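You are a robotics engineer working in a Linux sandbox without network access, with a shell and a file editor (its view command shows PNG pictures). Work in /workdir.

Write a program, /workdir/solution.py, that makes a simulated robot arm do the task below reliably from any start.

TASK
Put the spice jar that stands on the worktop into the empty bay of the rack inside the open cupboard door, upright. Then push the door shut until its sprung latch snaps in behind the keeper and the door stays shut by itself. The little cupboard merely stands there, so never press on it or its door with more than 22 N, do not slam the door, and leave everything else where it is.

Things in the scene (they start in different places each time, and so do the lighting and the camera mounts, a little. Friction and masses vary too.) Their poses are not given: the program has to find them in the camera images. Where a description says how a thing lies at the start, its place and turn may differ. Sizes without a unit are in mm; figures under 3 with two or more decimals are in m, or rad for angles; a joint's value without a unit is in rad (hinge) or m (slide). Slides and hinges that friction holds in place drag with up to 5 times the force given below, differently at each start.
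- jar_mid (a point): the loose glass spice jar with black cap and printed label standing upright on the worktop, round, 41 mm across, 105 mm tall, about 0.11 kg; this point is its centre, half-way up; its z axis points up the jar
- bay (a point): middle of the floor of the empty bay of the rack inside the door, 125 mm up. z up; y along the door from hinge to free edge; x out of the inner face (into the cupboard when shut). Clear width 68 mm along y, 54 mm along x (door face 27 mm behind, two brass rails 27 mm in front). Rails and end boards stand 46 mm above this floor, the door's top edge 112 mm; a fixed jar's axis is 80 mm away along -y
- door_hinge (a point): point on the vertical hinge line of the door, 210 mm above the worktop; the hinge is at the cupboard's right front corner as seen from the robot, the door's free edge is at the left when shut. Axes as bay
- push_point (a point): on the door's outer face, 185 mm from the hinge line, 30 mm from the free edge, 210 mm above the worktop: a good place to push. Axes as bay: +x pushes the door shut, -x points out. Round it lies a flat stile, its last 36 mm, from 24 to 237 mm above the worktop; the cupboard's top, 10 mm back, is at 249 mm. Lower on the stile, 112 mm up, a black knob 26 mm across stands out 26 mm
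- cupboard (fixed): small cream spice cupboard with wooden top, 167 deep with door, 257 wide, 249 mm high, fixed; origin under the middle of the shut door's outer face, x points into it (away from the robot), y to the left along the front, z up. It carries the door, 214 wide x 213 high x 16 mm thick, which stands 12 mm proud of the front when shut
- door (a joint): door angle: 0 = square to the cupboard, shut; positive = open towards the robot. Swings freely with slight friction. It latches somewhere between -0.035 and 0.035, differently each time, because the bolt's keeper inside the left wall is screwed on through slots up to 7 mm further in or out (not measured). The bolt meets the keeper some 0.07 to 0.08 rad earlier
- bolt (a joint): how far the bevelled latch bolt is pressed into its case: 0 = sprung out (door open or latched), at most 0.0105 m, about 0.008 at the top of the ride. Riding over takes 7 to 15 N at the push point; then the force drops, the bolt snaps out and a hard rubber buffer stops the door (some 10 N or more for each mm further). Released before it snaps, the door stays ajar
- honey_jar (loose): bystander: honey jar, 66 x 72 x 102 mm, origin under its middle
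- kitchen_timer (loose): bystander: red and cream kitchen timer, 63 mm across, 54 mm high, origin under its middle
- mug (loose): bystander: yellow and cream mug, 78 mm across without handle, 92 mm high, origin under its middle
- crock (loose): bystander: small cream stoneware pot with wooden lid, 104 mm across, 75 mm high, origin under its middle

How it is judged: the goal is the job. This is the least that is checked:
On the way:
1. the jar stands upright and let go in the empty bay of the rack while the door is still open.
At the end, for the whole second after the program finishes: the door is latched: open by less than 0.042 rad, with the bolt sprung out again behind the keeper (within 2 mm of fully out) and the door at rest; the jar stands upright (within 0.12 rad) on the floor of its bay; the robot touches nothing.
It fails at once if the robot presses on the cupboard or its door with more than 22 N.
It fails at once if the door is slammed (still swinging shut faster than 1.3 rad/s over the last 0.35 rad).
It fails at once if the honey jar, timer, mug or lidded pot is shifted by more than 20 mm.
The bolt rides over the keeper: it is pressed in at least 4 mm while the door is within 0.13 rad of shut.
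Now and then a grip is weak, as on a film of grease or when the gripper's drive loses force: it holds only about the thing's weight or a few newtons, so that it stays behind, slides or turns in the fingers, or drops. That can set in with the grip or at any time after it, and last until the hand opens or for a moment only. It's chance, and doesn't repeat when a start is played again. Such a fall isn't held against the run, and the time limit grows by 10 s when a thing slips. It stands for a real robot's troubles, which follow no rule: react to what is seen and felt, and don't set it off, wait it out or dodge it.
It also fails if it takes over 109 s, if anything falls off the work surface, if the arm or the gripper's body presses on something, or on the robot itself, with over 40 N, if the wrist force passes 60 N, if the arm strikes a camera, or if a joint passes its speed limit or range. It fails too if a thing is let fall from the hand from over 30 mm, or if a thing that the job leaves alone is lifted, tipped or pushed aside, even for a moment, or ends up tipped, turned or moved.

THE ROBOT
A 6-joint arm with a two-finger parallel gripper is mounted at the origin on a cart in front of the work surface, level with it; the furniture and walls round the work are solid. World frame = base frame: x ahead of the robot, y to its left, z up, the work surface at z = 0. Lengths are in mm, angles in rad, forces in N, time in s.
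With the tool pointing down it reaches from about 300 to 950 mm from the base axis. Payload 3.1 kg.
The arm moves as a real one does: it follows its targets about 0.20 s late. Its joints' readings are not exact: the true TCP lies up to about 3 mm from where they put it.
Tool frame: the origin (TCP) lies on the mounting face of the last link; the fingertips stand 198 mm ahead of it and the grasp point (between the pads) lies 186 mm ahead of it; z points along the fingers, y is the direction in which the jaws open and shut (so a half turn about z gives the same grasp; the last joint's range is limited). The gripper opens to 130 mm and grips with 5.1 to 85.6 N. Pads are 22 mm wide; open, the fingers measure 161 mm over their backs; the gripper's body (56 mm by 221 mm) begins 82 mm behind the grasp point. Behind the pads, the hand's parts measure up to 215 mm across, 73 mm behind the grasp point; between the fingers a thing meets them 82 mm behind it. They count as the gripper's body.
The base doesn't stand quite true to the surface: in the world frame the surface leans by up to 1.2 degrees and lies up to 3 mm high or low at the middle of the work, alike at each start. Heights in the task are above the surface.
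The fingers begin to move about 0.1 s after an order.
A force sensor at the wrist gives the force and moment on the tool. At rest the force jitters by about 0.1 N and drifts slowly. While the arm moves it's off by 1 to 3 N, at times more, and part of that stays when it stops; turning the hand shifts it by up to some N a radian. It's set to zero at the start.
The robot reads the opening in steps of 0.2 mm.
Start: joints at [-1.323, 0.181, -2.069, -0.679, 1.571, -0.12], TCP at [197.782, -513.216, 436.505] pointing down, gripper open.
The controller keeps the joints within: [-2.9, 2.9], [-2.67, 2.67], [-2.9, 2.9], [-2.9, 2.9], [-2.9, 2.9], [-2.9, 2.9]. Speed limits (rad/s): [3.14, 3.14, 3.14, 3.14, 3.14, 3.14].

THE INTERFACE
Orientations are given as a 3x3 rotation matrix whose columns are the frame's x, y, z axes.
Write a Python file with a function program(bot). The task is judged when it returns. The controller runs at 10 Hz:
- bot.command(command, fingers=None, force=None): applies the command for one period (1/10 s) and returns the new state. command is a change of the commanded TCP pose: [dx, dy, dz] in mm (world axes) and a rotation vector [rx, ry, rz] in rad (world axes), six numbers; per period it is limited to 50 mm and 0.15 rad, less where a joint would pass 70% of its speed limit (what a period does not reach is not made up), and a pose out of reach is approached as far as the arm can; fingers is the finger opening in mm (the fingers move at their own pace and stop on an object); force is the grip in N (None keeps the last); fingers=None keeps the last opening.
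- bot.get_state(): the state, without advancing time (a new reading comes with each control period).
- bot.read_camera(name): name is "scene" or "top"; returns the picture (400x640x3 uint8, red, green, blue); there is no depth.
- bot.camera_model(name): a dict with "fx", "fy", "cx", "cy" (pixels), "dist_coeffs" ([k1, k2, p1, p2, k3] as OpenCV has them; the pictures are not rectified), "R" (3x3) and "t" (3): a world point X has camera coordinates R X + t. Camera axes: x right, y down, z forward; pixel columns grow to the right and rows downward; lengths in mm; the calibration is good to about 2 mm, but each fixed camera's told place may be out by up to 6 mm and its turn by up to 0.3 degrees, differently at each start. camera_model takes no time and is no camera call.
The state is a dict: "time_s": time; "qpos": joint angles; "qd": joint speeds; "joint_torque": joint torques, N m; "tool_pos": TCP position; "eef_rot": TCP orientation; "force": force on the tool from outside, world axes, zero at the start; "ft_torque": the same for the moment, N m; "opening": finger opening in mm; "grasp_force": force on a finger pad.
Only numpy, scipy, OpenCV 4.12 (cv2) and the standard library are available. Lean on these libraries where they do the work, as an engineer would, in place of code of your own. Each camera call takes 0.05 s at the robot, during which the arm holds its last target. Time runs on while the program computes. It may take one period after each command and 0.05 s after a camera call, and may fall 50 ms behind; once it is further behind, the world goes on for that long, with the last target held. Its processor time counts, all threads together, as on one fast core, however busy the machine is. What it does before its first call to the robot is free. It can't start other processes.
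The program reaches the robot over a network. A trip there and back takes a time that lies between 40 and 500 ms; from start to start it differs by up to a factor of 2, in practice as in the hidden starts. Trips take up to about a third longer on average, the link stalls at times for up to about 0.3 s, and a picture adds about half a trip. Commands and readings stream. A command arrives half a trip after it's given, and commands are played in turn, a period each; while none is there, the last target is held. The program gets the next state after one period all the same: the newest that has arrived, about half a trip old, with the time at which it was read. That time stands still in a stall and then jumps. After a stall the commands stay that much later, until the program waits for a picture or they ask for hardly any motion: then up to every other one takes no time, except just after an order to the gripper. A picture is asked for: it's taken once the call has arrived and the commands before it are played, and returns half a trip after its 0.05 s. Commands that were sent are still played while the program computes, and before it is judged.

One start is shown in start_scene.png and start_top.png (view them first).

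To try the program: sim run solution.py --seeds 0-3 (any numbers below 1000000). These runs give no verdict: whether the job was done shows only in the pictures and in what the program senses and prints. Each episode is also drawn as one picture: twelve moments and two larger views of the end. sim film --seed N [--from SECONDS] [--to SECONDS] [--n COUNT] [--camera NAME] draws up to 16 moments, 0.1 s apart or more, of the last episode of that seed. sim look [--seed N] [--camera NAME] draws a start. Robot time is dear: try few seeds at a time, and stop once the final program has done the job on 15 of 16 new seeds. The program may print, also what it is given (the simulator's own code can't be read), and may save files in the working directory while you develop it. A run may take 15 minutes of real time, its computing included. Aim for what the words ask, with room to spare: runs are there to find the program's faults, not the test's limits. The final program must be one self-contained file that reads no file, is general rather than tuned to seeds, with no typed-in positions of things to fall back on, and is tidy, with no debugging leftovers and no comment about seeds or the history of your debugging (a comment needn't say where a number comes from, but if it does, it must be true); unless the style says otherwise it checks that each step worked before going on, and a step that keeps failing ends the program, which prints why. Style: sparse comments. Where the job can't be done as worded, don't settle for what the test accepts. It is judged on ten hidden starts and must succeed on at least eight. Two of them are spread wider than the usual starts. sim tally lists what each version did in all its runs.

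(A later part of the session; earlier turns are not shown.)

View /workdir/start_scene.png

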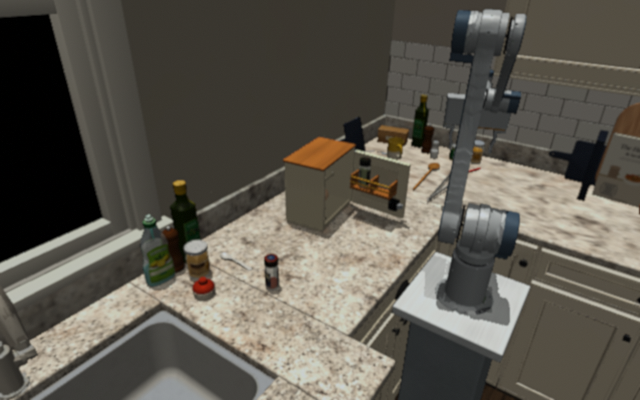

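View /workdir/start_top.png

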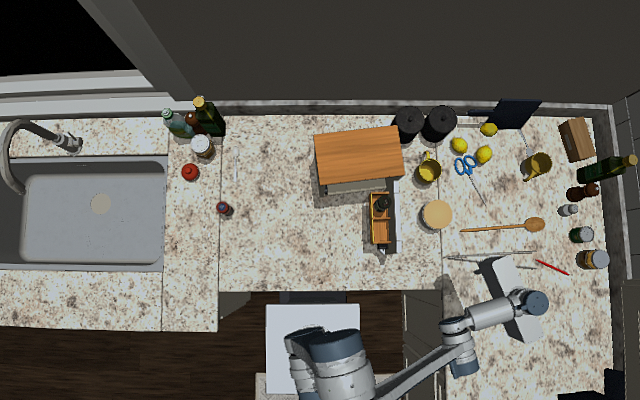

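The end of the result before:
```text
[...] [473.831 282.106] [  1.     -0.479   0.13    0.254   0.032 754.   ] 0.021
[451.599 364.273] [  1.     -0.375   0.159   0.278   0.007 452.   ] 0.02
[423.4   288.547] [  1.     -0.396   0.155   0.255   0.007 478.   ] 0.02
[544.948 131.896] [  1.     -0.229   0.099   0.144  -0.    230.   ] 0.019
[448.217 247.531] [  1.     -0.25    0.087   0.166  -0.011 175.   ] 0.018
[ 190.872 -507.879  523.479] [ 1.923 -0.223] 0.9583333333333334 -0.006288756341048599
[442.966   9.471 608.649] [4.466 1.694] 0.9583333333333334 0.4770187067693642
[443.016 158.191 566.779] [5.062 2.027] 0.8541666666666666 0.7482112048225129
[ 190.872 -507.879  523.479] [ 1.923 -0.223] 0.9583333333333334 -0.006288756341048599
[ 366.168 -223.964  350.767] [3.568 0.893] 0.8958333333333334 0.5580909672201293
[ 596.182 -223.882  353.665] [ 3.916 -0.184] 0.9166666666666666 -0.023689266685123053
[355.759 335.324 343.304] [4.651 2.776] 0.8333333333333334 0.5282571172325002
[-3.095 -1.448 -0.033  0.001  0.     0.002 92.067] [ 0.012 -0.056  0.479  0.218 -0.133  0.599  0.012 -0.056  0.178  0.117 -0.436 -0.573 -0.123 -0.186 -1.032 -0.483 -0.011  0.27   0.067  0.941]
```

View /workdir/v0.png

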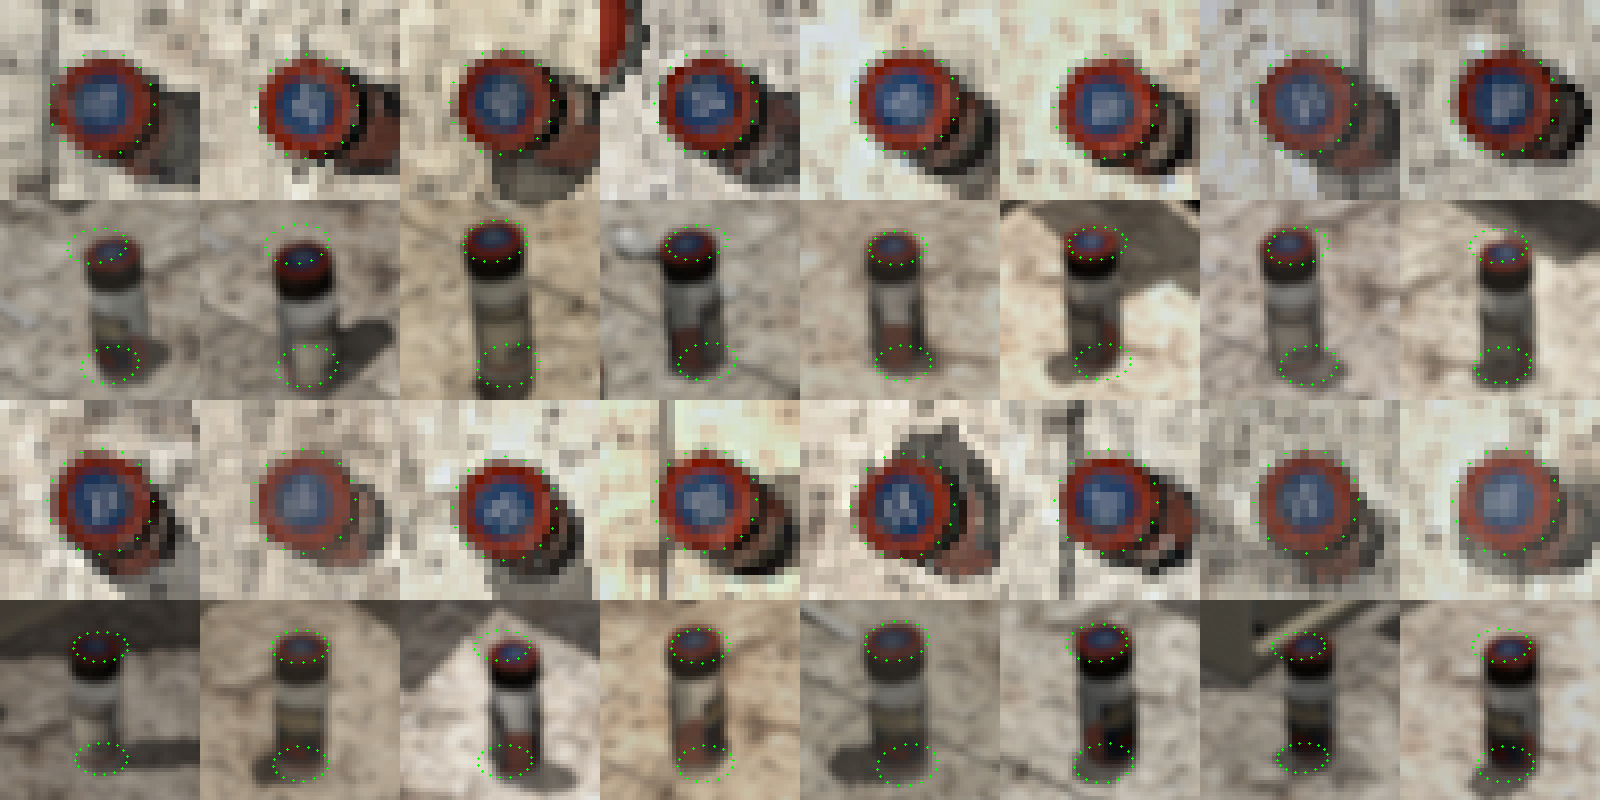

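```bash
cd /workdir; cat > solution.py <<'E'
"""Put the spice jar into the door rack, then push the cupboard door shut until it latches.

Lengths are in mm, in the worktop's frame: the base frame with the worktop's lean taken out.
"""
from collections import namedtuple

import cv2
import numpy as np
from scipy.ndimage import gaussian_filter1d, map_coordinates
from scipy.optimize import least_squares
from scipy.spatial.transform import Rotation

cv2.setNumThreads(1)

# Lean and height of the worktop in the base frame, measured by touching it.
SURFACE_R = Rotation.from_rotvec([0.0131, 0.0126, 0]).as_matrix()
SURFACE_T = np.array([0, 0, 7.5])
UP = np.array([0.0, 0, 1])

PERIOD = 0.1
GRASP_AHEAD = 186
WRIST_CAP_BEHIND, WRIST_CAP_RADIUS = 92, 27
PARK = np.array([330.0, -420, 320])

JAR_HEIGHT, JAR_RADIUS = 105, 20.5
GRIP_HEIGHT = 74
LIGHT_GRIP = 6

CUPBOARD_HEIGHT, DOOR_HEIGHT, RAIL_HEIGHT = 249, 237, 171
HINGE = np.array([-1.0, -108, 0])  # cupboard frame
BAY = np.array([43.0, 143, 125])  # door frame: origin under the hinge, x = 0 on the outer face
PUSH_RADIUS, PUSH_HEIGHT, PUSH_TILT = 195, 215, 0.35
PUSH_LEAD = 12 * np.sin(PUSH_TILT) + 11 * np.cos(PUSH_TILT)


class Failure(Exception):
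    """A step went wrong in a way that the program cannot mend."""


def rot_z(angle):
    c, s = np.cos(angle), np.sin(angle)
    return np.array([[c, -s, 0], [s, c, 0], [0, 0, 1]])


def tool_rotation(yaw, tilt):
    """Jaws level; the fingers point down, leaning by tilt towards the heading yaw."""
    return Rotation.from_euler("ZY", [yaw, -tilt]).as_matrix() @ np.diag([1.0, -1, -1])


class Frame(namedtuple("Frame", "x y yaw")):
    def to_world(self, points):
        return np.asarray(points) @ rot_z(self.yaw).T + [self.x, self.y, 0]

    def to_local(self, points):
        return (np.asarray(points) - [self.x, self.y, 0]) @ rot_z(self.yaw)


# ---------------------------------------------------------------- vision

class Camera:
    def __init__(self, model):
        self.K = np.array([[model["fx"], 0, model["cx"]], [0, model["fy"], model["cy"]], [0, 0, 1]])
        self.dist = np.array(model["dist_coeffs"], float)
        R, t = np.array(model["R"]), np.array(model["t"])
        self.R = self.told_R = R @ SURFACE_R
        self.centre = self.told_centre = (-R.T @ t - SURFACE_T) @ SURFACE_R
        self.sightings = []

    def project(self, points):
        local = (np.asarray(points) - self.centre) @ self.R.T
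        flat = local[..., :2] / local[..., 2:]
        r2 = (flat ** 2).sum(-1, keepdims=True)
        return flat * (1 + self.dist[0] * r2) * np.diag(self.K)[:2] + self.K[:2, 2]

    def lift(self, pixels, z):
        """The points at height z that are seen at these pixels."""
        flat = cv2.undistortPoints(np.asarray(pixels, float).reshape(-1, 1, 2), self.K, self.dist)[:, 0]
        rays = np.c_[flat, np.ones(len(flat))] @ self.R
        return self.centre + rays * ((z - self.centre[2]) / rays[:, 2])[:, None]

    def sample(self, image, points):
        pixels = self.project(points)
        return map_coordinates(image, [pixels[..., 1], pixels[..., 0]], output=float, order=1, mode="nearest")

    def calibrate(self, point, pixel):
        """Refit the camera's pose to all the known points sighted so far."""
        self.sightings.append((point, pixel))
        points, pixels = map(np.array, zip(*self.sightings))

        def residuals(error):
            self.centre = self.told_centre + 3 * error[:3]
            self.R = Rotation.from_rotvec(0.0026 * error[3:]).as_matrix() @ self.told_R
            return np.r_[(self.project(points) - pixels).ravel() / 0.25, error]

        residuals(least_squares(residuals, np.zeros(6)).x)


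def circle(radius, count, z=0):
    """An outline: points, and their outward normals."""
    angles = np.arange(count) * 2 * np.pi / count
    normals = np.c_[np.cos(angles), np.sin(angles), np.zeros(count)]
    return normals * radius + z * UP, normals


def rectangle(x0, x1, y0, y1, z):
    xs, ys = np.arange(x0 + 3, x1 - 2, 3.0), np.arange(y0 + 3, y1 - 2, 3.0)
    rows = [(x, y, z, n, 0, 0) for x, n in ((x0, -1), (x1, 1)) for y in ys]
    rows += [(x, y, z, 0, n, 0) for y, n in ((y0, -1), (y1, 1)) for x in xs]
    return np.hsplit(np.array(rows), 2)


def grid(xs, ys, zs):
    return np.stack(np.meshgrid(xs, ys, zs), -1).reshape(-1, 3).astype(float)


def fit_outline(camera, feature, outline, guess, reaches):
    """Fit a level outline to where feature drops outwards. Gives its Frame and the share that fits.

    A guess without a yaw keeps the outline from turning.
    """
    def placed(pose):
        frame = Frame(*pose[:2], pose[2] if len(pose) > 2 else 0.0)
        return frame, frame.to_world(outline[0]), outline[1] @ rot_z(frame.yaw).T

    def gaps(pose):
        _, points, normals = placed(pose)
        return ((points - edges) * normals).sum(1)[clear]

    pose = np.array(guess, float)
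    for reach in reaches:
        _, points, normals = placed(pose)
        steps = np.arange(-reach - 3, reach + 3.1, 0.5)
        profiles = camera.sample(feature, points[:, None] + normals[:, None] * steps[:, None])
        drops = -2 * gaussian_filter1d(profiles, 3, order=1)[:, 6:-6]
        edges = points + normals * steps[6:-6][drops.argmax(1), None]
        clear = drops.max(1) > 2.5
        if clear.sum() < 6:
            return placed(pose)[0], 0.0
        pose = least_squares(gaps, pose, loss="cauchy", x_scale="jac", xtol=1e-5, ftol=1e-4).x
    return placed(pose)[0], np.sum(np.abs(gaps(pose)) < 2) / len(clear)


def wood_mask(image):
    return cv2.inRange(cv2.cvtColor(image, cv2.COLOR_RGB2HSV), (8, 110, 70), (19, 255, 255))


def find_cupboard(camera, image):
    mask = cv2.morphologyEx(wood_mask(image), cv2.MORPH_OPEN, np.ones((5, 5)))
    contours = cv2.findContours(mask, cv2.RETR_EXTERNAL, cv2.CHAIN_APPROX_SIMPLE)[0]
    boxes = [cv2.minAreaRect(camera.lift(c, CUPBOARD_HEIGHT)[:, :2].astype(np.float32)) for c in contours]
    boxes.sort(key=lambda box: abs(max(box[1]) - 257) + abs(min(box[1]) - 157))
    warmth = image[..., 0].astype(float) - image[..., 2]
    top = rectangle(10, 167, -128.5, 128.5, CUPBOARD_HEIGHT)
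    for centre, (width, height), degrees in boxes[:3]:
        yaw = np.radians((degrees + 90 * (width > height) + 90) % 180 - 90)
        origin = Frame(*centre, yaw).to_world([-88.5, 0, 0])
        cupboard, share = fit_outline(camera, warmth, top, [*origin[:2], yaw], (10, 4))
        if share > 0.5:
            return cupboard
    raise Failure("the cupboard is not to be seen")


def find_door(camera, image, cupboard):
    """The open door's frame: roughly from the rack's wood, then from the door's top edge."""
    hinge = cupboard.to_world(HINGE)
    wood = wood_mask(image)
    probes = grid(np.arange(-10, 110, 4), np.arange(10, 200, 4), [160])
    in_rack = (np.abs(probes[:, :2] - [47, 102]) < [28, 78]).all(1)
    rough = max((Frame(*hinge[:2], cupboard.yaw + angle) for angle in np.arange(0.3, 2.6, 0.02)),
                key=lambda door: camera.sample(wood, door.to_world(probes)) @ np.where(in_rack, 1, -1))
    edge = rectangle(0, 16, 1, 215, DOOR_HEIGHT)
    blue = image[..., 2]
    for turn in (-0.03, 0.02, -0.08, 0.07):
        door, share = fit_outline(camera, blue, edge, [*hinge[:2], rough.yaw + turn], (8, 5, 3))
        if share > 0.65 and np.hypot(door.x - hinge[0], door.y - hinge[1]) < 5:
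            return door
    raise Failure("the open door is not to be seen")


def find_lid(camera, image, z):
    """Centre of the blue spot in a red ring on top of the jar's cap, taken to be at height z, or None."""
    r, g, b = image.astype(np.float32).transpose(2, 0, 1)
    total = r + g + b + 60
    blue, red = (b - r) / total, (r - (g + b) / 2) / total
    rows, cols = np.nonzero((cv2.blur(blue, (3, 3)) > 0.03) & (cv2.dilate(red, np.ones((11, 11))) > 0.08))
    if not len(rows):
        return None
    centres = camera.lift(np.c_[cols, rows], z)
    spot = camera.sample(blue, centres[:, None] + circle(7, 8)[0]).mean(1)
    ring = np.sort(camera.sample(red, centres[:, None] + circle(16, 12)[0]))[:, :8].mean(1)
    scores = np.minimum(spot, ring)
    if scores.max() < 0.045:
        return None
    lid, share = fit_outline(camera, 255 * blue, circle(11.5, 24, z), centres[scores.argmax(), :2], (4, 3))
    return np.array([lid.x, lid.y, z]) if share > 0.6 else None


def find_wrist_cap(camera, image, expected):
    """Pixel at the centre of the round blue cap on the wrist, or None."""
    around = expected + circle(8, 12)[0]
    colour = [np.median(camera.sample(image[..., i], around)) for i in range(3)]
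    likeness = -np.minimum(np.linalg.norm(image - colour, axis=2), 50)
    cap, share = fit_outline(camera, likeness, circle(WRIST_CAP_RADIUS, 48, expected[2]), expected[:2], (13, 5, 3))
    return camera.project([cap.x, cap.y, expected[2]]) if share > 0.6 else None


# ---------------------------------------------------------------- motion

class Arm:
    """Moves the grasp point. A pose is [x, y, z, yaw, tilt]."""

    def __init__(self, bot):
        self.bot = bot
        self.state = bot.get_state()
        self.adopt_reading()

    def reading(self):
        R = SURFACE_R.T @ self.state["eef_rot"]
        return (self.state["tool_pos"] - SURFACE_T) @ SURFACE_R, R

    def grasp_point(self):
        tcp, R = self.reading()
        return tcp + GRASP_AHEAD * R[:, 2]

    def adopt_reading(self):
        self.tcp, self.R = self.reading()
        yaw = np.arctan2(self.R[0, 1], -self.R[1, 1])
        yaw += 2 * np.pi * np.round((self.state["qpos"][0] - self.state["qpos"][5] - yaw) / (2 * np.pi))
        self.pose = np.r_[self.grasp_point(), yaw, np.arctan2(self.R[2, 0], -self.R[2, 2])]

    @property
    def force(self):
        return self.state["force"] @ SURFACE_R

    def step(self, pose):
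        R = tool_rotation(*pose[3:])
        tcp = pose[:3] - GRASP_AHEAD * R[:, 2]
        turn = Rotation.from_matrix(R @ self.R.T).as_rotvec()
        self.state = self.bot.command(np.r_[SURFACE_R @ (tcp - self.tcp), SURFACE_R @ turn])
        self.pose, self.tcp, self.R = np.array(pose, float), tcp, R

    def hold(self, periods=1, **gripper):
        for _ in range(periods):
            self.state = self.bot.command(np.zeros(6), **gripper)

    def move(self, point, yaw=None, tilt=None, speed=300, stop=None):
        """Go there in a straight line at this mean speed. False if stop() cut the move short."""
        start = self.pose
        goal = np.r_[point, start[3] if yaw is None else yaw, start[4] if tilt is None else tilt]
        distance = np.linalg.norm(goal[:3] - start[:3])
        seconds = max(distance / speed, np.sqrt(distance / 300), np.linalg.norm(goal[3:] - start[3:]) / 0.85)
        for phase in np.linspace(0, np.pi, int(seconds / PERIOD) + 3)[1:]:
            self.step(start + (goal - start) * (1 - np.cos(phase)) / 2)
            if stop and stop():
                return False
        return True

    def rise_to(self, z, **options):
        return self.move(np.r_[self.pose[:2], z], **options)

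    def settle(self):
        self.hold(4)
        for _ in range(20):
            if np.abs(self.state["qd"]).max() < 0.008 and np.linalg.norm(self.reading()[0] - self.tcp) < 6:
                return
            self.hold()
        raise Failure("the arm does not reach its target")

    def open(self, width):
        self.hold(2, fingers=width)
        for _ in range(20):
            if abs(self.state["opening"] - width) < 3:
                return
            self.hold()
        raise Failure("the fingers do not open")

    def grip(self, force):
        """Close the fingers; True if they hold something as wide as the jar."""
        self.hold(5, fingers=0, force=force)
        openings = []
        while len(openings) < 20:
            self.hold()
            openings.append(self.state["opening"])
            if len(openings) > 2 and openings[-1] < 48 and np.ptp(openings[-3:]) < 0.5:
                break
        return 33 < self.state["opening"] < 48

    def hand_empty(self):
        return self.state["opening"] < 30


# ---------------------------------------------------------------- the job

class Job:
    def __init__(self, bot):
        self.bot = bot
        self.arm = Arm(bot)
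        self.top = Camera(bot.camera_model("top"))
        self.view = None
        self.cupboard = self.door = None

    def calibrate(self):
        """Correct the top camera by where it sees the wrist. Gives the picture."""
        image = self.bot.read_camera("top")
        tcp, R = self.arm.reading()
        cap = tcp - WRIST_CAP_BEHIND * R[:, 2]
        pixel = find_wrist_cap(self.top, image, cap)
        print("cap", cap.round(1), None if pixel is None else (self.top.lift(pixel, cap[2])[0] - cap).round(1))
        if pixel is not None:
            self.top.calibrate(cap, pixel)
        return image

    def locate_cupboard(self):
        self.cupboard = find_cupboard(self.top, self.view)
        self.door = find_door(self.top, self.view, self.cupboard)

    def run(self):
        arm = self.arm
        self.view = self.calibrate()
        self.locate_cupboard()
        lid = find_lid(self.top, self.view, JAR_HEIGHT)
        arm.hold(fingers=70)
        arm.rise_to(300)
        arm.move(self.door.to_world([BAY[0], BAY[1], 280]), self.door.yaw, 0)
        arm.settle()
        arm.adopt_reading()
        self.calibrate()
        arm.move(np.r_[lid[:2], 280])
        arm.rise_to(140)
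        arm.settle()
        self.calibrate()
        self.locate_cupboard()
        lid = find_lid(self.top, self.view, JAR_HEIGHT)
        print(lid, self.door, self.cupboard)
        arm.move(np.r_[lid[:2], 130], self.door.yaw, 0)
        arm.rise_to(GRIP_HEIGHT, speed=80)
        arm.settle()
        print("grip", arm.grip(LIGHT_GRIP), arm.state["opening"], arm.state["grasp_force"], arm.state["time_s"])
        bay = self.door.to_world(BAY)
        arm.rise_to(RAIL_HEIGHT + 45 + GRIP_HEIGHT)
        arm.move(np.r_[bay[:2], arm.pose[2]])
        arm.hold(3)
        base = arm.force
        touched = lambda: arm.force[2] - base[2] > 4
        arm.rise_to(bay[2] + GRIP_HEIGHT + 8, speed=80, stop=touched) and \
            arm.rise_to(bay[2] + GRIP_HEIGHT - 3, speed=10, stop=touched)
        arm.settle()
        print("down", arm.grasp_point(), arm.force - base, arm.state["time_s"])
        self.bot.read_camera("scene")
        arm.open(58)
        arm.rise_to(290)
        arm.move(PARK, 0.8)
        arm.hold(3, fingers=0)
        self.view = self.bot.read_camera("top")
        old = self.door
        self.locate_cupboard()
        lid = find_lid(self.top, self.view, BAY[2] + JAR_HEIGHT)
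        print("in bay", self.door.to_local(lid) - BAY, old.to_local(lid) - BAY, self.door.yaw - old.yaw)
        self.shut()

    def push_pose(self, angle, gap=0, z=PUSH_HEIGHT):
        door = self.door._replace(yaw=self.cupboard.yaw + angle)
        return np.r_[door.to_world([-PUSH_LEAD - gap, PUSH_RADIUS, z]), door.yaw, PUSH_TILT]

    def shut(self):
        arm = self.arm
        angle = self.door.yaw - self.cupboard.yaw
        pose = self.push_pose(angle + 0.12, z=290)
        arm.move(pose[:3], *pose[3:])
        arm.rise_to(PUSH_HEIGHT)
        a0, a1 = angle + 0.12, 0.16
        for phase in np.linspace(0, np.pi, int((a0 - a1) / 0.3 / PERIOD))[1:]:
            arm.step(self.push_pose(a0 + (a1 - a0) * (1 - np.cos(phase)) / 2))
        arm.settle()
        base = arm.force
        angle, peak = a1, 0
        while angle > -0.07:
            angle -= (0.3 if peak < 1.5 else 0.15) / PUSH_RADIUS
            arm.step(self.push_pose(angle))
            f = (arm.force - base) @ rot_z(arm.pose[3])
            peak = max(peak, f[0] * -1)
            shut = self.door._replace(yaw=self.cupboard.yaw)
            print("L %.2f %.2f %.2f" % (arm.state["time_s"], -angle * PUSH_RADIUS, shut.to_local(arm.grasp_point())[0] + PUSH_LEAD), f.round(1))
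            if np.linalg.norm(f) > 15.5:
                break
        arm.move(self.push_pose(angle, 30)[:3])
        arm.settle()


def program(bot):
    try:
        Job(bot).run()
    except Failure as failure:
        print("Stopped:", failure)
E
cat > mkdev.py <<'E'
import sys
src=open('solution.py').read()
extra=open(sys.argv[1]).read() if len(sys.argv)>1 else ''
open('dev.py','w').write(src+'''
import pickle,time,traceback
_program=program
class Spy:
    def __init__(s,b): s.b=b;s.log=[];s.pics=[]
    def command(s,c,**k):
        r=s.b.command(c,**k);s.log.append((np.array(c),k,r));return r
    def get_state(s): return s.b.get_state()
    def camera_model(s,n): return s.b.camera_model(n)
    def read_camera(s,n):
        im=s.b.read_camera(n);s.pics.append((n,im,s.b.get_state()));return im
def program(bot):
    s=Spy(bot)
    try: _program(s)
    except Exception: print(traceback.format_exc())
    m={n:bot.camera_model(n) for n in('top','scene')}
    k='%d_%d'%(time.time(),abs(m['top']['t'][1])*100)
    pickle.dump(dict(log=s.log,pics=s.pics,m=m),open('/workdir/data/r%s.pkl'%k,'wb'));print('log',k)
'''+extra)
E
python3 mkdev.py; sim run dev.py --seeds 0
```

```text
seed 0: ran (49.71 s, 0.11 s of it while the program computed)
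  peaks (forces smoothed over 0.04 s; joint_speed as a share of its limit): {'wrist_N': 20.13, 'joint_speed': 0.32}
  printed:
    cap [ 190.8 -507.8  527.5] [2.7 1.7 0. ]
    cap [478.7  10.  560.6] [1.6 0.5 0. ]
    cap [487.4 277.2 418.6] [ 0.1 -1.5 -0. ]
    [485.73746924 279.26849952 105.        ] Frame(x=np.float64(597.8100835477964), y=np.float64(-77.24340882565863), yaw=np.float64(1.2363357092201965)) Frame(x=np.float64(618.0424879847315), y=np.float64(28.359224434347155), yaw=np.float64(-0.1778930440757643))
    grip True 40.59 5.999639555811882 10.8333
    down [479.61403124  10.497908   199.19606724] [-2.28770902  2.58609783 14.32861512] 16.2333
    in bay [  0.89031177  -1.00114567 105.        ] [  1.23929049  -1.01248708 105.        ] -0.0027795379350625815
    L 27.64 -30.90 -30.77 [-0.1  0.1  0. ]
    L 27.77 -30.60 -30.74 [0.  0.2 0.1]
    L 27.87 -30.30 -30.75 [-0.1 -0.   0.1]
    L 27.96 -30.00 -30.70 [-0.2 -0.   0. ]
    L 28.06 -29.70 -30.51 [ 0.  -0.   0.3]
    L 28.16 -29.40 -30.26 [-0.   0.1  0.1]
    L 28.26 -29.10 -29.99 [-0.4  0.1 -0. ]
    L 28.35 -28.80 -29.73 [-0.1  0.   0.1]
    L 28.42 -28.50 -29.53 [-0.3  0.1  0.4]
    L 28.42 -28.20 -29.53 [-0.3  0.1  0.4]
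    L 28.42 -27.90 -29.53 [-0.3  0.1  0.4]
    L 28.75 -27.60 -28.59 [-0.1  0.1  0.2]
    L 28.83 -27.30 -28.48 [0.1 0.2 0.1]
    L 28.96 -27.00 -28.35 [-0.   0.2  0.2]
    L 29.06 -26.70 -28.13 [-0.1  0.2  0.3]
    L 29.15 -26.40 -27.89 [ 0.1 -0.1  0.2]
    L 29.27 -26.10 -27.56 [-0.  -0.1  0.2]
    L 29.36 -25.80 -27.30 [-0.1 -0.1  0.2]
    L 29.47 -25.50 -26.98 [-0.   0.1  0.2]
    L 29.56 -25.20 -26.71 [-0.2  0.1 -0.1]
    L 29.67 -24.90 -26.39 [-0.1  0.1 -0.2]
    L 29.77 -24.60 -26.10 [-0.1  0.2  0. ]
    L 29.86 -24.30 -25.84 [0.  0.3 0.1]
    L 29.96 -24.00 -25.54 [-0.1  0.3  0. ]
    L 30.07 -23.70 -25.22 [0.  0.  0.1]
    L 30.15 -23.40 -24.97 [-0.2  0.   0.3]
    L 30.15 -23.10 -24.97 [-0.2  0.   0.3]
    L 30.34 -22.80 -24.41 [0.1 0.2 0. ]
    L 30.45 -22.50 -24.08 [ 0.1  0.1 -0. ]
    L 30.54 -22.20 -23.82 [0.1 0.  0.2]
    L 30.67 -21.90 -23.45 [-0.   0.1  0.2]
    L 30.76 -21.60 -23.18 [-0.1  0.2  0.2]
    L 30.86 -21.30 -22.89 [-0.1  0.2  0.2]
    L 30.96 -21.00 -22.59 [-0.2 -0.   0.4]
    L 31.06 -20.70 -22.30 [-0.1  0.   0.1]
    L 31.17 -20.40 -21.98 [0.  0.1 0.1]
    L 31.26 -20.10 -21.71 [ 0.1  0.2 -0.2]
    L 31.36 -19.80 -21.41 [ 0.1  0.1 -0. ]
    L 31.47 -19.50 -21.09 [-0.2  0.2  0.1]
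    L 31.55 -19.20 -20.84 [-0.   0.1  0.1]
    L 31.66 -18.90 -20.52 [-0.   0.2 -0. ]
    L 31.76 -18.60 -20.21 [-0.2  0.3  0.1]
    L 31.82 -18.30 -20.05 [0.1 0.2 0.1]
    L 31.82 -18.00 -20.05 [0.1 0.2 0.1]
    L 32.06 -17.70 -19.33 [-0.   0.3  0.1]
    L 32.14 -17.40 -19.09 [-0.1  0.1  0.1]
    L 32.26 -17.10 -18.73 [ 0.   0.2 -0.1]
    L 32.36 -16.80 -18.44 [-0.   0.2 -0.1]
    L 32.45 -16.50 -18.17 [-0.1  0.2 -0.2]
    L 32.54 -16.20 -17.90 [-0.1  0.2 -0. ]
    L 32.65 -15.90 -17.59 [ 0.  -0.2  0. ]
    L 32.76 -15.60 -17.26 [-0.1  0.1  0.3]
    L 32.85 -15.30 -16.98 [-0.4 -0.   0. ]
    L 32.93 -15.00 -16.73 [-0.3 -0.1  0.1]
    L 33.06 -14.70 -16.36 [-0.3  0.2  0.1]
    L 33.15 -14.40 -16.10 [0.1 0.3 0. ]
    L 33.26 -14.10 -15.78 [ 0.2  0.2 -0. ]
    L 33.36 -13.80 -15.47 [0.2 0.1 0.1]
    L 33.44 -13.50 -15.23 [0.1 0.2 0.1]
    L 33.56 -13.20 -14.88 [ 0.1  0.1 -0.1]
    L 33.66 -12.90 -14.59 [ 0.1  0.2 -0.1]
    L 33.76 -12.60 -14.28 [ 0.   0.3 -0.3]
    L 33.86 -12.30 -14.00 [0.1 0.1 0. ]
    L 33.94 -12.00 -13.74 [-0.   0.1  0. ]
    L 34.07 -11.70 -13.37 [-0.1  0.1 -0.2]
    L 34.17 -11.40 -13.07 [-0.1  0.1 -0.1]
    L 34.26 -11.10 -12.80 [-0.1 -0.   0. ]
    L 34.37 -10.80 -12.48 [0.2 0.  0.1]
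    L 34.47 -10.50 -12.17 [ 0.2  0.1 -0.1]
    L 34.56 -10.20 -11.90 [-0.2  0.2  0. ]
    L 34.66 -9.90 -11.61 [-0.1  0.3  0.2]
    L 34.73 -9.60 -11.37 [0.1 0.2 0.2]
    L 34.87 -9.30 -10.99 [-0.   0.4  0.1]
    L 34.96 -9.00 -10.71 [ 0.1  0.1 -0.1]
    L 35.05 -8.70 -10.44 [ 0.1  0.2 -0.2]
    L 35.16 -8.40 -10.12 [ 0.3  0.1 -0.2]
    L 35.26 -8.10 -9.81 [ 0.1 -0.  -0. ]
    L 35.36 -7.80 -9.52 [-0.   0.1  0. ]
    L 35.46 -7.50 -9.27 [-1.  -0.1  0.4]
    L 35.57 -7.20 -9.08 [-2.6 -0.5  1.3]
    L 35.66 -7.05 -8.92 [-4.4 -0.6  2.1]
    L 35.76 -6.90 -8.63 [-4.5 -0.6  2.1]
    L 35.86 -6.75 -8.35 [-5.1 -0.7  2.3]
    L 35.96 -6.60 -8.06 [-5.  -0.7  2.5]
    L 36.06 -6.45 -7.77 [-4.9 -0.6  2.7]
    L 36.16 -6.30 -7.52 [-5.1 -0.7  2.6]
    L 36.27 -6.15 -7.32 [-5.2 -0.7  2.6]
    L 36.36 -6.00 -7.17 [-5.3 -0.7  2.5]
    L 36.46 -5.85 -7.02 [-5.3 -0.8  2.6]
    L 36.57 -5.70 -6.88 [-5.4 -0.6  2.7]
    L 36.67 -5.55 -6.72 [-5.5 -0.7  2.5]
    L 36.76 -5.40 -6.58 [-5.5 -0.7  2.7]
    L 36.86 -5.25 -6.45 [-5.6 -0.8  2.8]
    L 36.97 -5.10 -6.30 [-5.5 -0.7  2.8]
    L 37.06 -4.95 -6.16 [-5.5 -0.7  2.6]
    L 37.15 -4.80 -6.02 [-5.7 -0.8  2.9]
    L 37.27 -4.65 -5.86 [-5.6 -0.9  3. ]
    L 37.34 -4.50 -5.75 [-5.7 -0.9  3. ]
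    L 37.47 -4.35 -5.57 [-5.7 -0.9  2.9]
    L 37.56 -4.20 -5.44 [-5.7 -0.9  2.9]
    L 37.66 -4.05 -5.30 [-5.9 -1.2  3. ]
    L 37.75 -3.90 -5.16 [-5.9 -1.2  3.1]
    L 37.87 -3.75 -5.00 [-6.2 -1.1  3.1]
    L 37.95 -3.60 -4.89 [-6.  -0.9  3.2]
    L 38.06 -3.45 -4.73 [-6.3 -0.8  3. ]
    L 38.16 -3.30 -4.58 [-6.2 -1.1  3.1]
    L 38.24 -3.15 -4.47 [-6.1 -1.3  3.3]
    L 38.35 -3.00 -4.31 [-6.1 -1.   3.2]
    L 38.46 -2.85 -4.15 [-6.1 -1.1  3.3]
    L 38.56 -2.70 -4.01 [-6.3 -1.1  3.2]
    L 38.66 -2.55 -3.87 [-6.5 -0.9  3.2]
    L 38.77 -2.40 -3.72 [-6.3 -1.   3.2]
    L 38.85 -2.25 -3.59 [-6.5 -1.1  3.1]
    L 38.95 -2.10 -3.45 [-6.4 -0.8  3.2]
    L 39.05 -1.95 -3.31 [-6.6 -0.9  3.4]
    L 39.16 -1.80 -3.15 [-6.9 -0.8  3.3]
    L 39.25 -1.65 -3.02 [-7.  -0.8  3.4]
    L 39.35 -1.50 -2.88 [-7.1 -0.9  3.4]
    L 39.46 -1.35 -2.72 [-7.  -0.8  3.6]
    L 39.56 -1.20 -2.57 [-7.  -0.9  3.4]
    L 39.66 -1.05 -2.43 [-7.2 -0.8  3.6]
    L 39.76 -0.90 -2.29 [-7.3 -1.1  3.7]
    L 39.87 -0.75 -2.13 [-7.3 -1.   3.7]
    L 39.96 -0.60 -2.01 [-7.4 -0.8  3.6]
    L 40.07 -0.45 -1.85 [-7.5 -1.   3.5]
    L 40.15 -0.30 -1.73 [-7.5 -1.   3.5]
    L 40.27 -0.15 -1.56 [-7.6 -1.1  3.7]
    L 40.34 0.00 -1.46 [-7.5 -1.2  3.7]
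    L 40.46 0.15 -1.30 [-7.6 -0.9  3.9]
    L 40.55 0.30 -1.15 [-7.5 -1.   3.8]
    L 40.67 0.45 -0.86 [-5.5 -0.6  2.7]
    L 40.77 0.60 -0.52 [-3.5 -0.3  1.5]
    L 40.83 0.75 -0.30 [-2.6 -0.   0.8]
    L 40.93 0.90 0.03 [-1.4  0.1  0.3]
    L 41.07 1.05 0.28 [-1.2  0.1  0.3]
    L 41.16 1.20 0.37 [-1.3  0.1  0.4]
    L 41.24 1.35 0.48 [-1.5  0.4  0.3]
    L 41.34 1.50 0.61 [-1.5  0.6  0.2]
    L 41.46 1.65 0.81 [-1.1  0.7 -0.3]
    L 41.54 1.80 0.98 [-1.   0.9 -0.1]
    L 41.66 1.95 1.25 [-0.4  0.7 -0.4]
    L 41.77 2.10 1.50 [-0.1  0.4 -0.2]
    L 41.86 2.25 1.71 [ 0.3  0.  -0. ]
    L 41.96 2.40 1.89 [0.7 0.  0.1]
    L 42.06 2.55 1.96 [ 0.8  0.  -0. ]
    L 42.17 2.70 2.02 [ 0.8  0.  -0.1]
    L 42.26 2.85 2.10 [ 0.8  0.1 -0.1]
    L 42.37 3.00 2.23 [ 0.7 -0.  -0. ]
    L 42.46 3.15 2.36 [ 0.8 -0.1 -0.2]
    L 42.57 3.30 2.50 [ 0.6 -0.1  0. ]
    L 42.67 3.45 2.65 [ 0.9 -0.   0. ]
    L 42.77 3.60 2.80 [0.9 0.1 0. ]
    L 42.86 3.75 2.94 [0.8 0.3 0.1]
    L 42.96 3.90 3.09 [0.8 0.1 0. ]
    L 43.03 4.05 3.19 [0.7 0.2 0.2]
    L 43.16 4.20 3.39 [0.8 0.2 0. ]
    L 43.27 4.35 3.56 [0.7 0.1 0.1]
    L 43.33 4.50 3.66 [0.8 0.2 0.2]
    L 43.47 4.65 3.85 [ 0.8  0.2 -0.1]
    L 43.56 4.80 3.99 [0.7 0.3 0. ]
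    L 43.67 4.95 4.16 [0.7 0.1 0.1]
    L 43.76 5.10 4.29 [0.5 0.2 0.2]
    L 43.86 5.25 4.44 [0.5 0.2 0. ]
    L 43.88 5.40 4.46 [0.7 0.  0. ]
    L 44.07 5.55 4.75 [ 0.8 -0.1 -0. ]
    L 44.13 5.70 4.86 [ 0.7 -0.  -0. ]
    L 44.25 5.85 5.03 [ 0.8  0.  -0.1]
    L 44.36 6.00 5.20 [ 0.5 -0.  -0.2]
    L 44.47 6.15 5.36 [ 0.6  0.1 -0.1]
    L 44.57 6.30 5.50 [ 0.6  0.1 -0.1]
    L 44.65 6.45 5.63 [ 0.7 -0.2 -0. ]
    L 44.76 6.60 5.80 [ 0.5  0.  -0.1]
    L 44.87 6.75 5.95 [ 0.6 -0.  -0.1]
    L 44.96 6.90 6.07 [ 0.2 -0.   0.1]
    L 45.07 7.05 6.14 [-0.7 -0.2  0.6]
    L 45.16 7.20 6.21 [-1.7 -0.5  1. ]
    L 45.24 7.35 6.27 [-2.5 -0.8  1.3]
    L 45.35 7.50 6.37 [-4. -1.  2.]
    L 45.47 7.65 6.49 [-4.9 -1.2  2.2]
    L 45.56 7.80 6.65 [-4.7 -1.2  2.2]
    L 45.66 7.95 6.73 [-5.9 -1.1  2.9]
    L 45.77 8.10 6.77 [-6.6 -1.2  3. ]
    L 45.86 8.25 6.82 [-7.3 -1.4  3.4]
    L 45.97 8.40 6.88 [-8.3 -1.7  4. ]
    L 46.06 8.55 6.90 [-8.6 -1.7  4. ]
    L 46.14 8.70 6.96 [-9.6 -1.8  4.6]
    L 46.27 8.85 7.02 [-10.6  -2.3   5.1]
    L 46.37 9.00 7.05 [-11.2  -2.2   5. ]
    L 46.47 9.15 7.11 [-12.1  -2.4   5.5]
    L 46.57 9.30 7.17 [-13.3  -2.8   6.4]
    L 46.66 9.45 7.18 [-13.4  -2.6   6.1]
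    L 46.76 9.60 7.23 [-14.4  -2.9   6.6]
    log 1799222142_52804
seed 0 drawn, picture: /workdir/pics/film_19_0.png
1 run
```

View /workdir/pics/film_19_0.png

```bash
cd /workdir; cat > plot.py <<'E'
import pickle,sys,numpy as np
d=pickle.load(open(sys.argv[1],'rb'));a,b=map(float,sys.argv[2:4])
np.set_printoptions(precision=1,suppress=True,linewidth=200)
for c,k,s in d['log']:
    if a<=s['time_s']<=b: print('%.2f'%s['time_s'],c[:3],k,s['tool_pos']+186*s['eef_rot'][:,2],s['force'],round(s['opening'],1),round(s['grasp_force'],1))
E
python3 plot.py data/r1799222142_52804.pkl 9.5 17.8; python3 -c "import matplotlib; print(1)"
```

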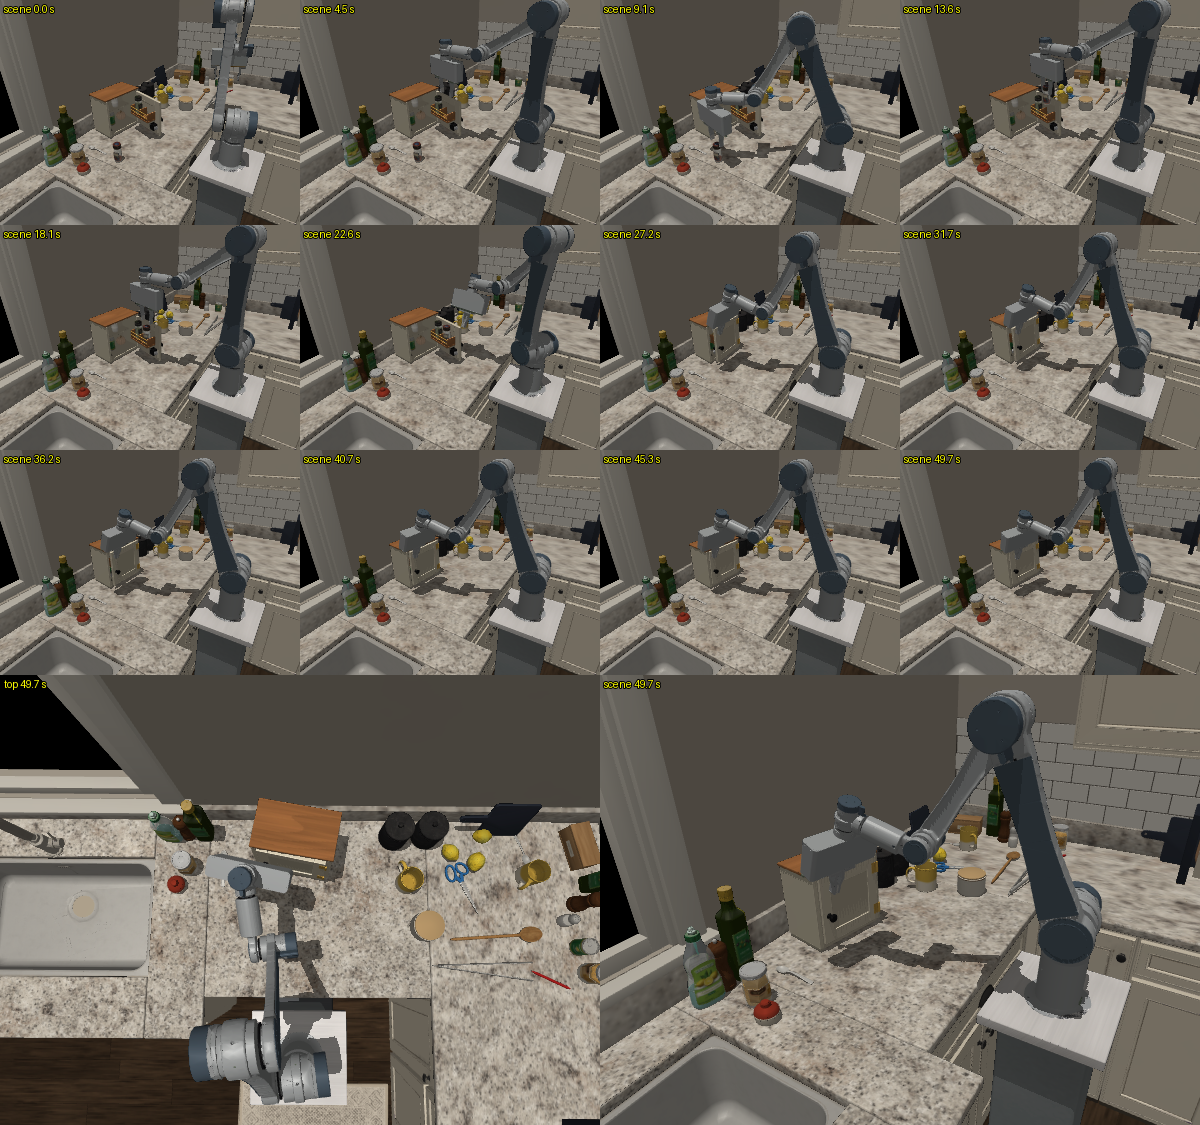

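```text
9.54 [0. 0. 0.] {} [487.  278.3  90.5] [-1.5 -2.6 -0.9] 70.1 0.0
9.63 [0. 0. 0.] {} [486.9 278.3  84.6] [-1.2 -2.8 -0.3] 70.1 0.0
9.71 [0. 0. 0.] {} [486.9 278.4  81.7] [-1.8 -2.7 -0.7] 70.1 0.0
9.83 [0. 0. 0.] {} [487.  278.5  79.9] [-1.6 -2.6  0.1] 70.1 0.0
9.93 [0. 0. 0.] {} [487.  278.6  79.5] [-1.7 -2.6  0.1] 70.1 0.0
10.04 [0. 0. 0.] {} [487.  278.6  79.4] [-1.8 -2.7  0.2] 70.1 0.0
10.14 [0. 0. 0.] {'fingers': 0, 'force': 6} [487.  278.5  79.3] [-1.7 -2.6  0.2] 70.1 0.0
10.22 [0. 0. 0.] {'fingers': 0, 'force': 6} [487.  278.5  79.2] [-1.7 -2.6  0.2] 70.1 0.0
10.33 [0. 0. 0.] {'fingers': 0, 'force': 6} [487.  278.5  79.2] [-1.5 -2.7  0.1] 70.1 0.0
10.44 [0. 0. 0.] {'fingers': 0, 'force': 6} [487.  278.5  79.1] [-1.6 -2.6  0.2] 61.7 0.0
10.54 [0. 0. 0.] {'fingers': 0, 'force': 6} [487.  278.4  79.1] [-1.  -2.4  0.2] 40.6 6.0
10.62 [0. 0. 0.] {} [487.  278.4  79.1] [-1.5 -2.8  0.4] 40.6 6.0
10.74 [0. 0. 0.] {} [487.  278.4  79.1] [-1.5 -2.8  0.3] 40.6 6.0
10.83 [0. 0. 0.] {} [487.  278.4  79.1] [-1.5 -2.7  0.3] 40.6 6.0
10.93 [ 0.1 -0.1  5.3] {} [487.  278.4  79.1] [-1.6 -2.7  0.2] 40.6 6.0
11.04 [ 0.2 -0.2 15.3] {} [487.  278.4  79.1] [-1.6 -2.7  0.3] 40.6 6.0
11.13 [ 0.3 -0.3 23.9] {} [487.1 278.4  79.2] [-1.5 -2.9  0.2] 40.6 6.0
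11.22 [ 0.4 -0.4 30.1] {} [487.  278.4  79.2] [-1.4 -2.4 -0.6] 40.6 6.0
11.32 [ 0.4 -0.4 33.4] {} [485.  277.6  81.8] [-2.9 -3.2 -3. ] 40.6 6.0
11.42 [ 0.4 -0.4 33.4] {} [484.8 277.6  92.1] [-1.8 -3.5 -3.7] 40.6 6.0
11.53 [ 0.4 -0.4 30.1] {} [485.5 277.9 114.9] [-1.8 -3.2 -2.9] 40.6 6.0
11.62 [ 0.3 -0.3 23.9] {} [486.2 278.2 139.1] [-2.1 -3.2 -1.5] 40.6 6.0
11.74 [ 0.2 -0.2 15.3] {} [487.3 278.3 174.9] [-1.  -4.4 -1.4] 40.6 6.0
11.83 [ 0.1 -0.1  5.3] {} [488.  278.2 204.2] [-2.3 -3.2 -1.3] 40.6 6.0
11.94 [-0.2 -5.4 -0.1] {} [488.6 277.9 236.6] [-0.6 -3.  -0.9] 40.6 6.0
12.04 [ -0.5 -15.9  -0.2] {} [488.7 277.5 260.9] [-1.8 -2.8 -0.8] 40.6 6.0
12.14 [ -0.8 -25.1  -0.3] {} [488.6 277.2 278. ] [-1.2 -2.8 -0.4] 40.6 6.0
12.24 [ -1.1 -32.2  -0.4] {} [488.2 276.  287.3] [-1.7 -1.7 -0.5] 40.6 6.0
12.33 [ -1.2 -36.7  -0.5] {} [488.3 271.  291.1] [-2.5 -1.5 -1.9] 40.6 6.0
12.44 [ -1.3 -38.3  -0.5] {} [489.9 257.4 295. ] [-2.2 -0.7 -0.1] 40.6 6.0
12.53 [ -1.2 -36.7  -0.5] {} [489.2 237.6 294.8] [-1.8  0.3 -0.7] 40.6 6.0
12.63 [ -1.1 -32.2  -0.4] {} [488.2 209.  294.3] [-2.2 -1.1 -0.5] 40.6 6.0
12.74 [ -0.8 -25.1  -0.3] {} [487.3 172.4 293.8] [-1.9 -2.6 -0.6] 40.6 6.0
12.83 [ -0.5 -15.9  -0.2] {} [486.5 139.1 293.5] [-2.7 -2.2 -0.6] 40.6 6.0
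12.94 [-0.2 -5.4 -0.1] {} [485.3  99.4 293. ] [-1.5 -3.1 -1.4] 40.6 6.0
13.03 [0. 0. 0.] {} [484.2  68.  292.6] [-1.3 -3.4 -0.8] 40.6 6.0
13.13 [0. 0. 0.] {} [482.8  40.5 292.2] [-1.6 -4.2 -0.8] 40.6 6.0
13.22 [0. 0. 0.] {} [481.7  22.5 292. ] [-1.9 -4.1 -1.3] 40.6 6.0
13.34 [-0.   0.  -1.4] {} [481.   10.5 291.8] [-1.6 -3.7 -1.2] 40.6 6.0
13.44 [-0.1  0.1 -4.1] {} [480.7   7.4 291.7] [-2.1 -2.4 -1.2] 40.6 6.0
13.52 [-0.1  0.1 -6.6] {} [480.7   6.8 291.7] [-1.9 -2.3 -1.2] 40.6 6.0
13.63 [-0.1  0.1 -8.6] {} [480.7   7.2 291.6] [-1.8 -2.7 -1.4] 40.6 6.0
13.73 [ -0.1   0.1 -10. ] {} [480.7   8.9 291.1] [-2.2 -2.5 -0.8] 40.6 6.0
13.83 [ -0.1   0.1 -10.7] {} [480.8   8.8 288.2] [-2.1 -2.9 -0.8] 40.6 6.0
13.93 [ -0.1   0.1 -10.7] {} [480.7   8.2 282.3] [-2.2 -2.9 -0.9] 40.6 6.0
14.04 [ -0.1   0.1 -10. ] {} [480.7   7.7 273.6] [-1.8 -2.2 -0.9] 40.6 6.0
14.11 [-0.1  0.1 -8.6] {} [480.6   7.6 267.4] [-1.6 -2.4 -0.6] 40.6 6.0
14.23 [-0.1  0.1 -6.6] {} [480.5   7.6 254.8] [-2.  -2.5 -1.4] 40.6 6.0
14.32 [-0.1  0.1 -4.1] {} [480.3   7.6 246.1] [-1.9 -2.5 -1. ] 40.6 6.0
14.43 [-0.   0.  -1.4] {} [480.1   7.7 235.1] [-2.  -2.6 -1.7] 40.6 6.0
14.53 [-0.   0.  -0.2] {} [479.9   7.7 225.3] [-1.5 -2.3 -1.3] 40.6 6.0
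14.63 [-0.   0.  -0.5] {} [479.8   7.6 218. ] [-1.6 -2.8 -1.9] 40.6 6.0
14.74 [-0.   0.  -0.8] {} [479.7   7.6 212.7] [-1.8 -2.7 -1.7] 40.6 6.0
14.82 [-0.  0. -1.] {} [479.7   7.5 210.5] [-1.9 -2.5 -1.4] 40.6 6.0
14.94 [-0.   0.  -1.2] {} [479.8   7.5 209.1] [-1.7 -2.7 -1.3] 40.6 6.0
15.02 [-0.   0.  -1.3] {} [479.8   7.5 208.6] [-1.8 -2.7 -1.4] 40.6 6.0
15.14 [-0.   0.  -1.3] {} [479.8   7.5 207.6] [-2.1 -2.5 -1.2] 40.6 6.0
15.22 [-0.   0.  -1.3] {} [479.8   7.6 206.9] [-1.7 -2.6 -1.2] 40.6 6.0
15.33 [-0.   0.  -1.2] {} [479.7   7.8 205.6] [-1.8 -2.5 -1.4] 40.6 6.0
15.43 [-0.  0. -1.] {} [479.7   7.9 204.4] [-1.6 -2.6 -1.4] 40.6 6.0
15.54 [-0.   0.  -0.8] {} [479.6   7.9 203. ] [-1.8 -2.8 -1.3] 40.6 6.0
15.64 [-0.   0.  -0.5] {} [479.6   7.9 201.7] [-1.1 -2.7 -1.4] 40.6 6.0
15.73 [-0.   0.  -0.2] {} [480.1   8.1 201.1] [-2.2 -2.2  3.9] 40.6 6.0
15.84 [0. 0. 0.] {} [480.9   8.  201. ] [-3.2 -2.2  8.2] 40.6 6.0
15.93 [0. 0. 0.] {} [481.4   7.9 200.9] [-3.2 -1.8  9.5] 40.6 6.0
16.03 [0. 0. 0.] {} [481.8   7.9 200.8] [-3.4 -1.8 11.6] 40.6 6.0
16.13 [0. 0. 0.] {} [482.    7.9 200.8] [-4.1 -1.7 13.1] 40.6 6.0
16.23 [0. 0. 0.] {} [482.1   7.9 200.8] [-4.  -1.7 13.1] 40.6 6.0
16.74 [0. 0. 0.] {'fingers': 58} [482.1   7.9 200.7] [-4.1 -1.7 13.2] 40.6 6.0
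16.85 [0. 0. 0.] {'fingers': 58} [482.1   8.  200.7] [-4.2 -1.6 13.2] 40.6 6.0
16.93 [0. 0. 0.] {} [482.1   8.  200.7] [-4.1 -1.7 13.2] 40.6 6.0
17.07 [0. 0. 0.] {} [480.6   7.9 198.7] [-2.  -2.6 -0.5] 51.7 0.0
17.15 [0. 0. 0.] {} [480.3   8.  198.3] [-1.8 -2.4  0.2] 56.8 0.0
17.27 [ 0.1 -0.1  4.7] {} [479.9   8.  197.9] [-1.7 -2.6 -0. ] 57.8 0.0
17.35 [ 0.2 -0.2 13. ] {} [479.8   8.  197.7] [-1.6 -2.6 -0.2] 58.1 0.0
17.45 [ 0.2 -0.2 18.8] {} [479.7   8.  197.7] [-1.7 -2.7 -0.1] 58.1 0.0
17.54 [ 0.3 -0.3 20.9] {} [479.1   8.1 197.2] [-1.2 -2.4 -0.4] 58.1 0.0
17.67 [ 0.2 -0.2 18.8] {} [477.3   8.3 200.4] [-2.4 -2.1 -1.4] 58.1 0.0
17.76 [ 0.2 -0.2 13. ] {} [478.1   8.2 210.6] [-2.1 -2.6 -1.3] 58.1 0.0
Traceback (most recent call last):
  File "<string>", line 1, in <module>
    import matplotlib; print(1)
    ^^^^^^^^^^^^^^^^^
ModuleNotFoundError: No module named 'matplotlib'
```

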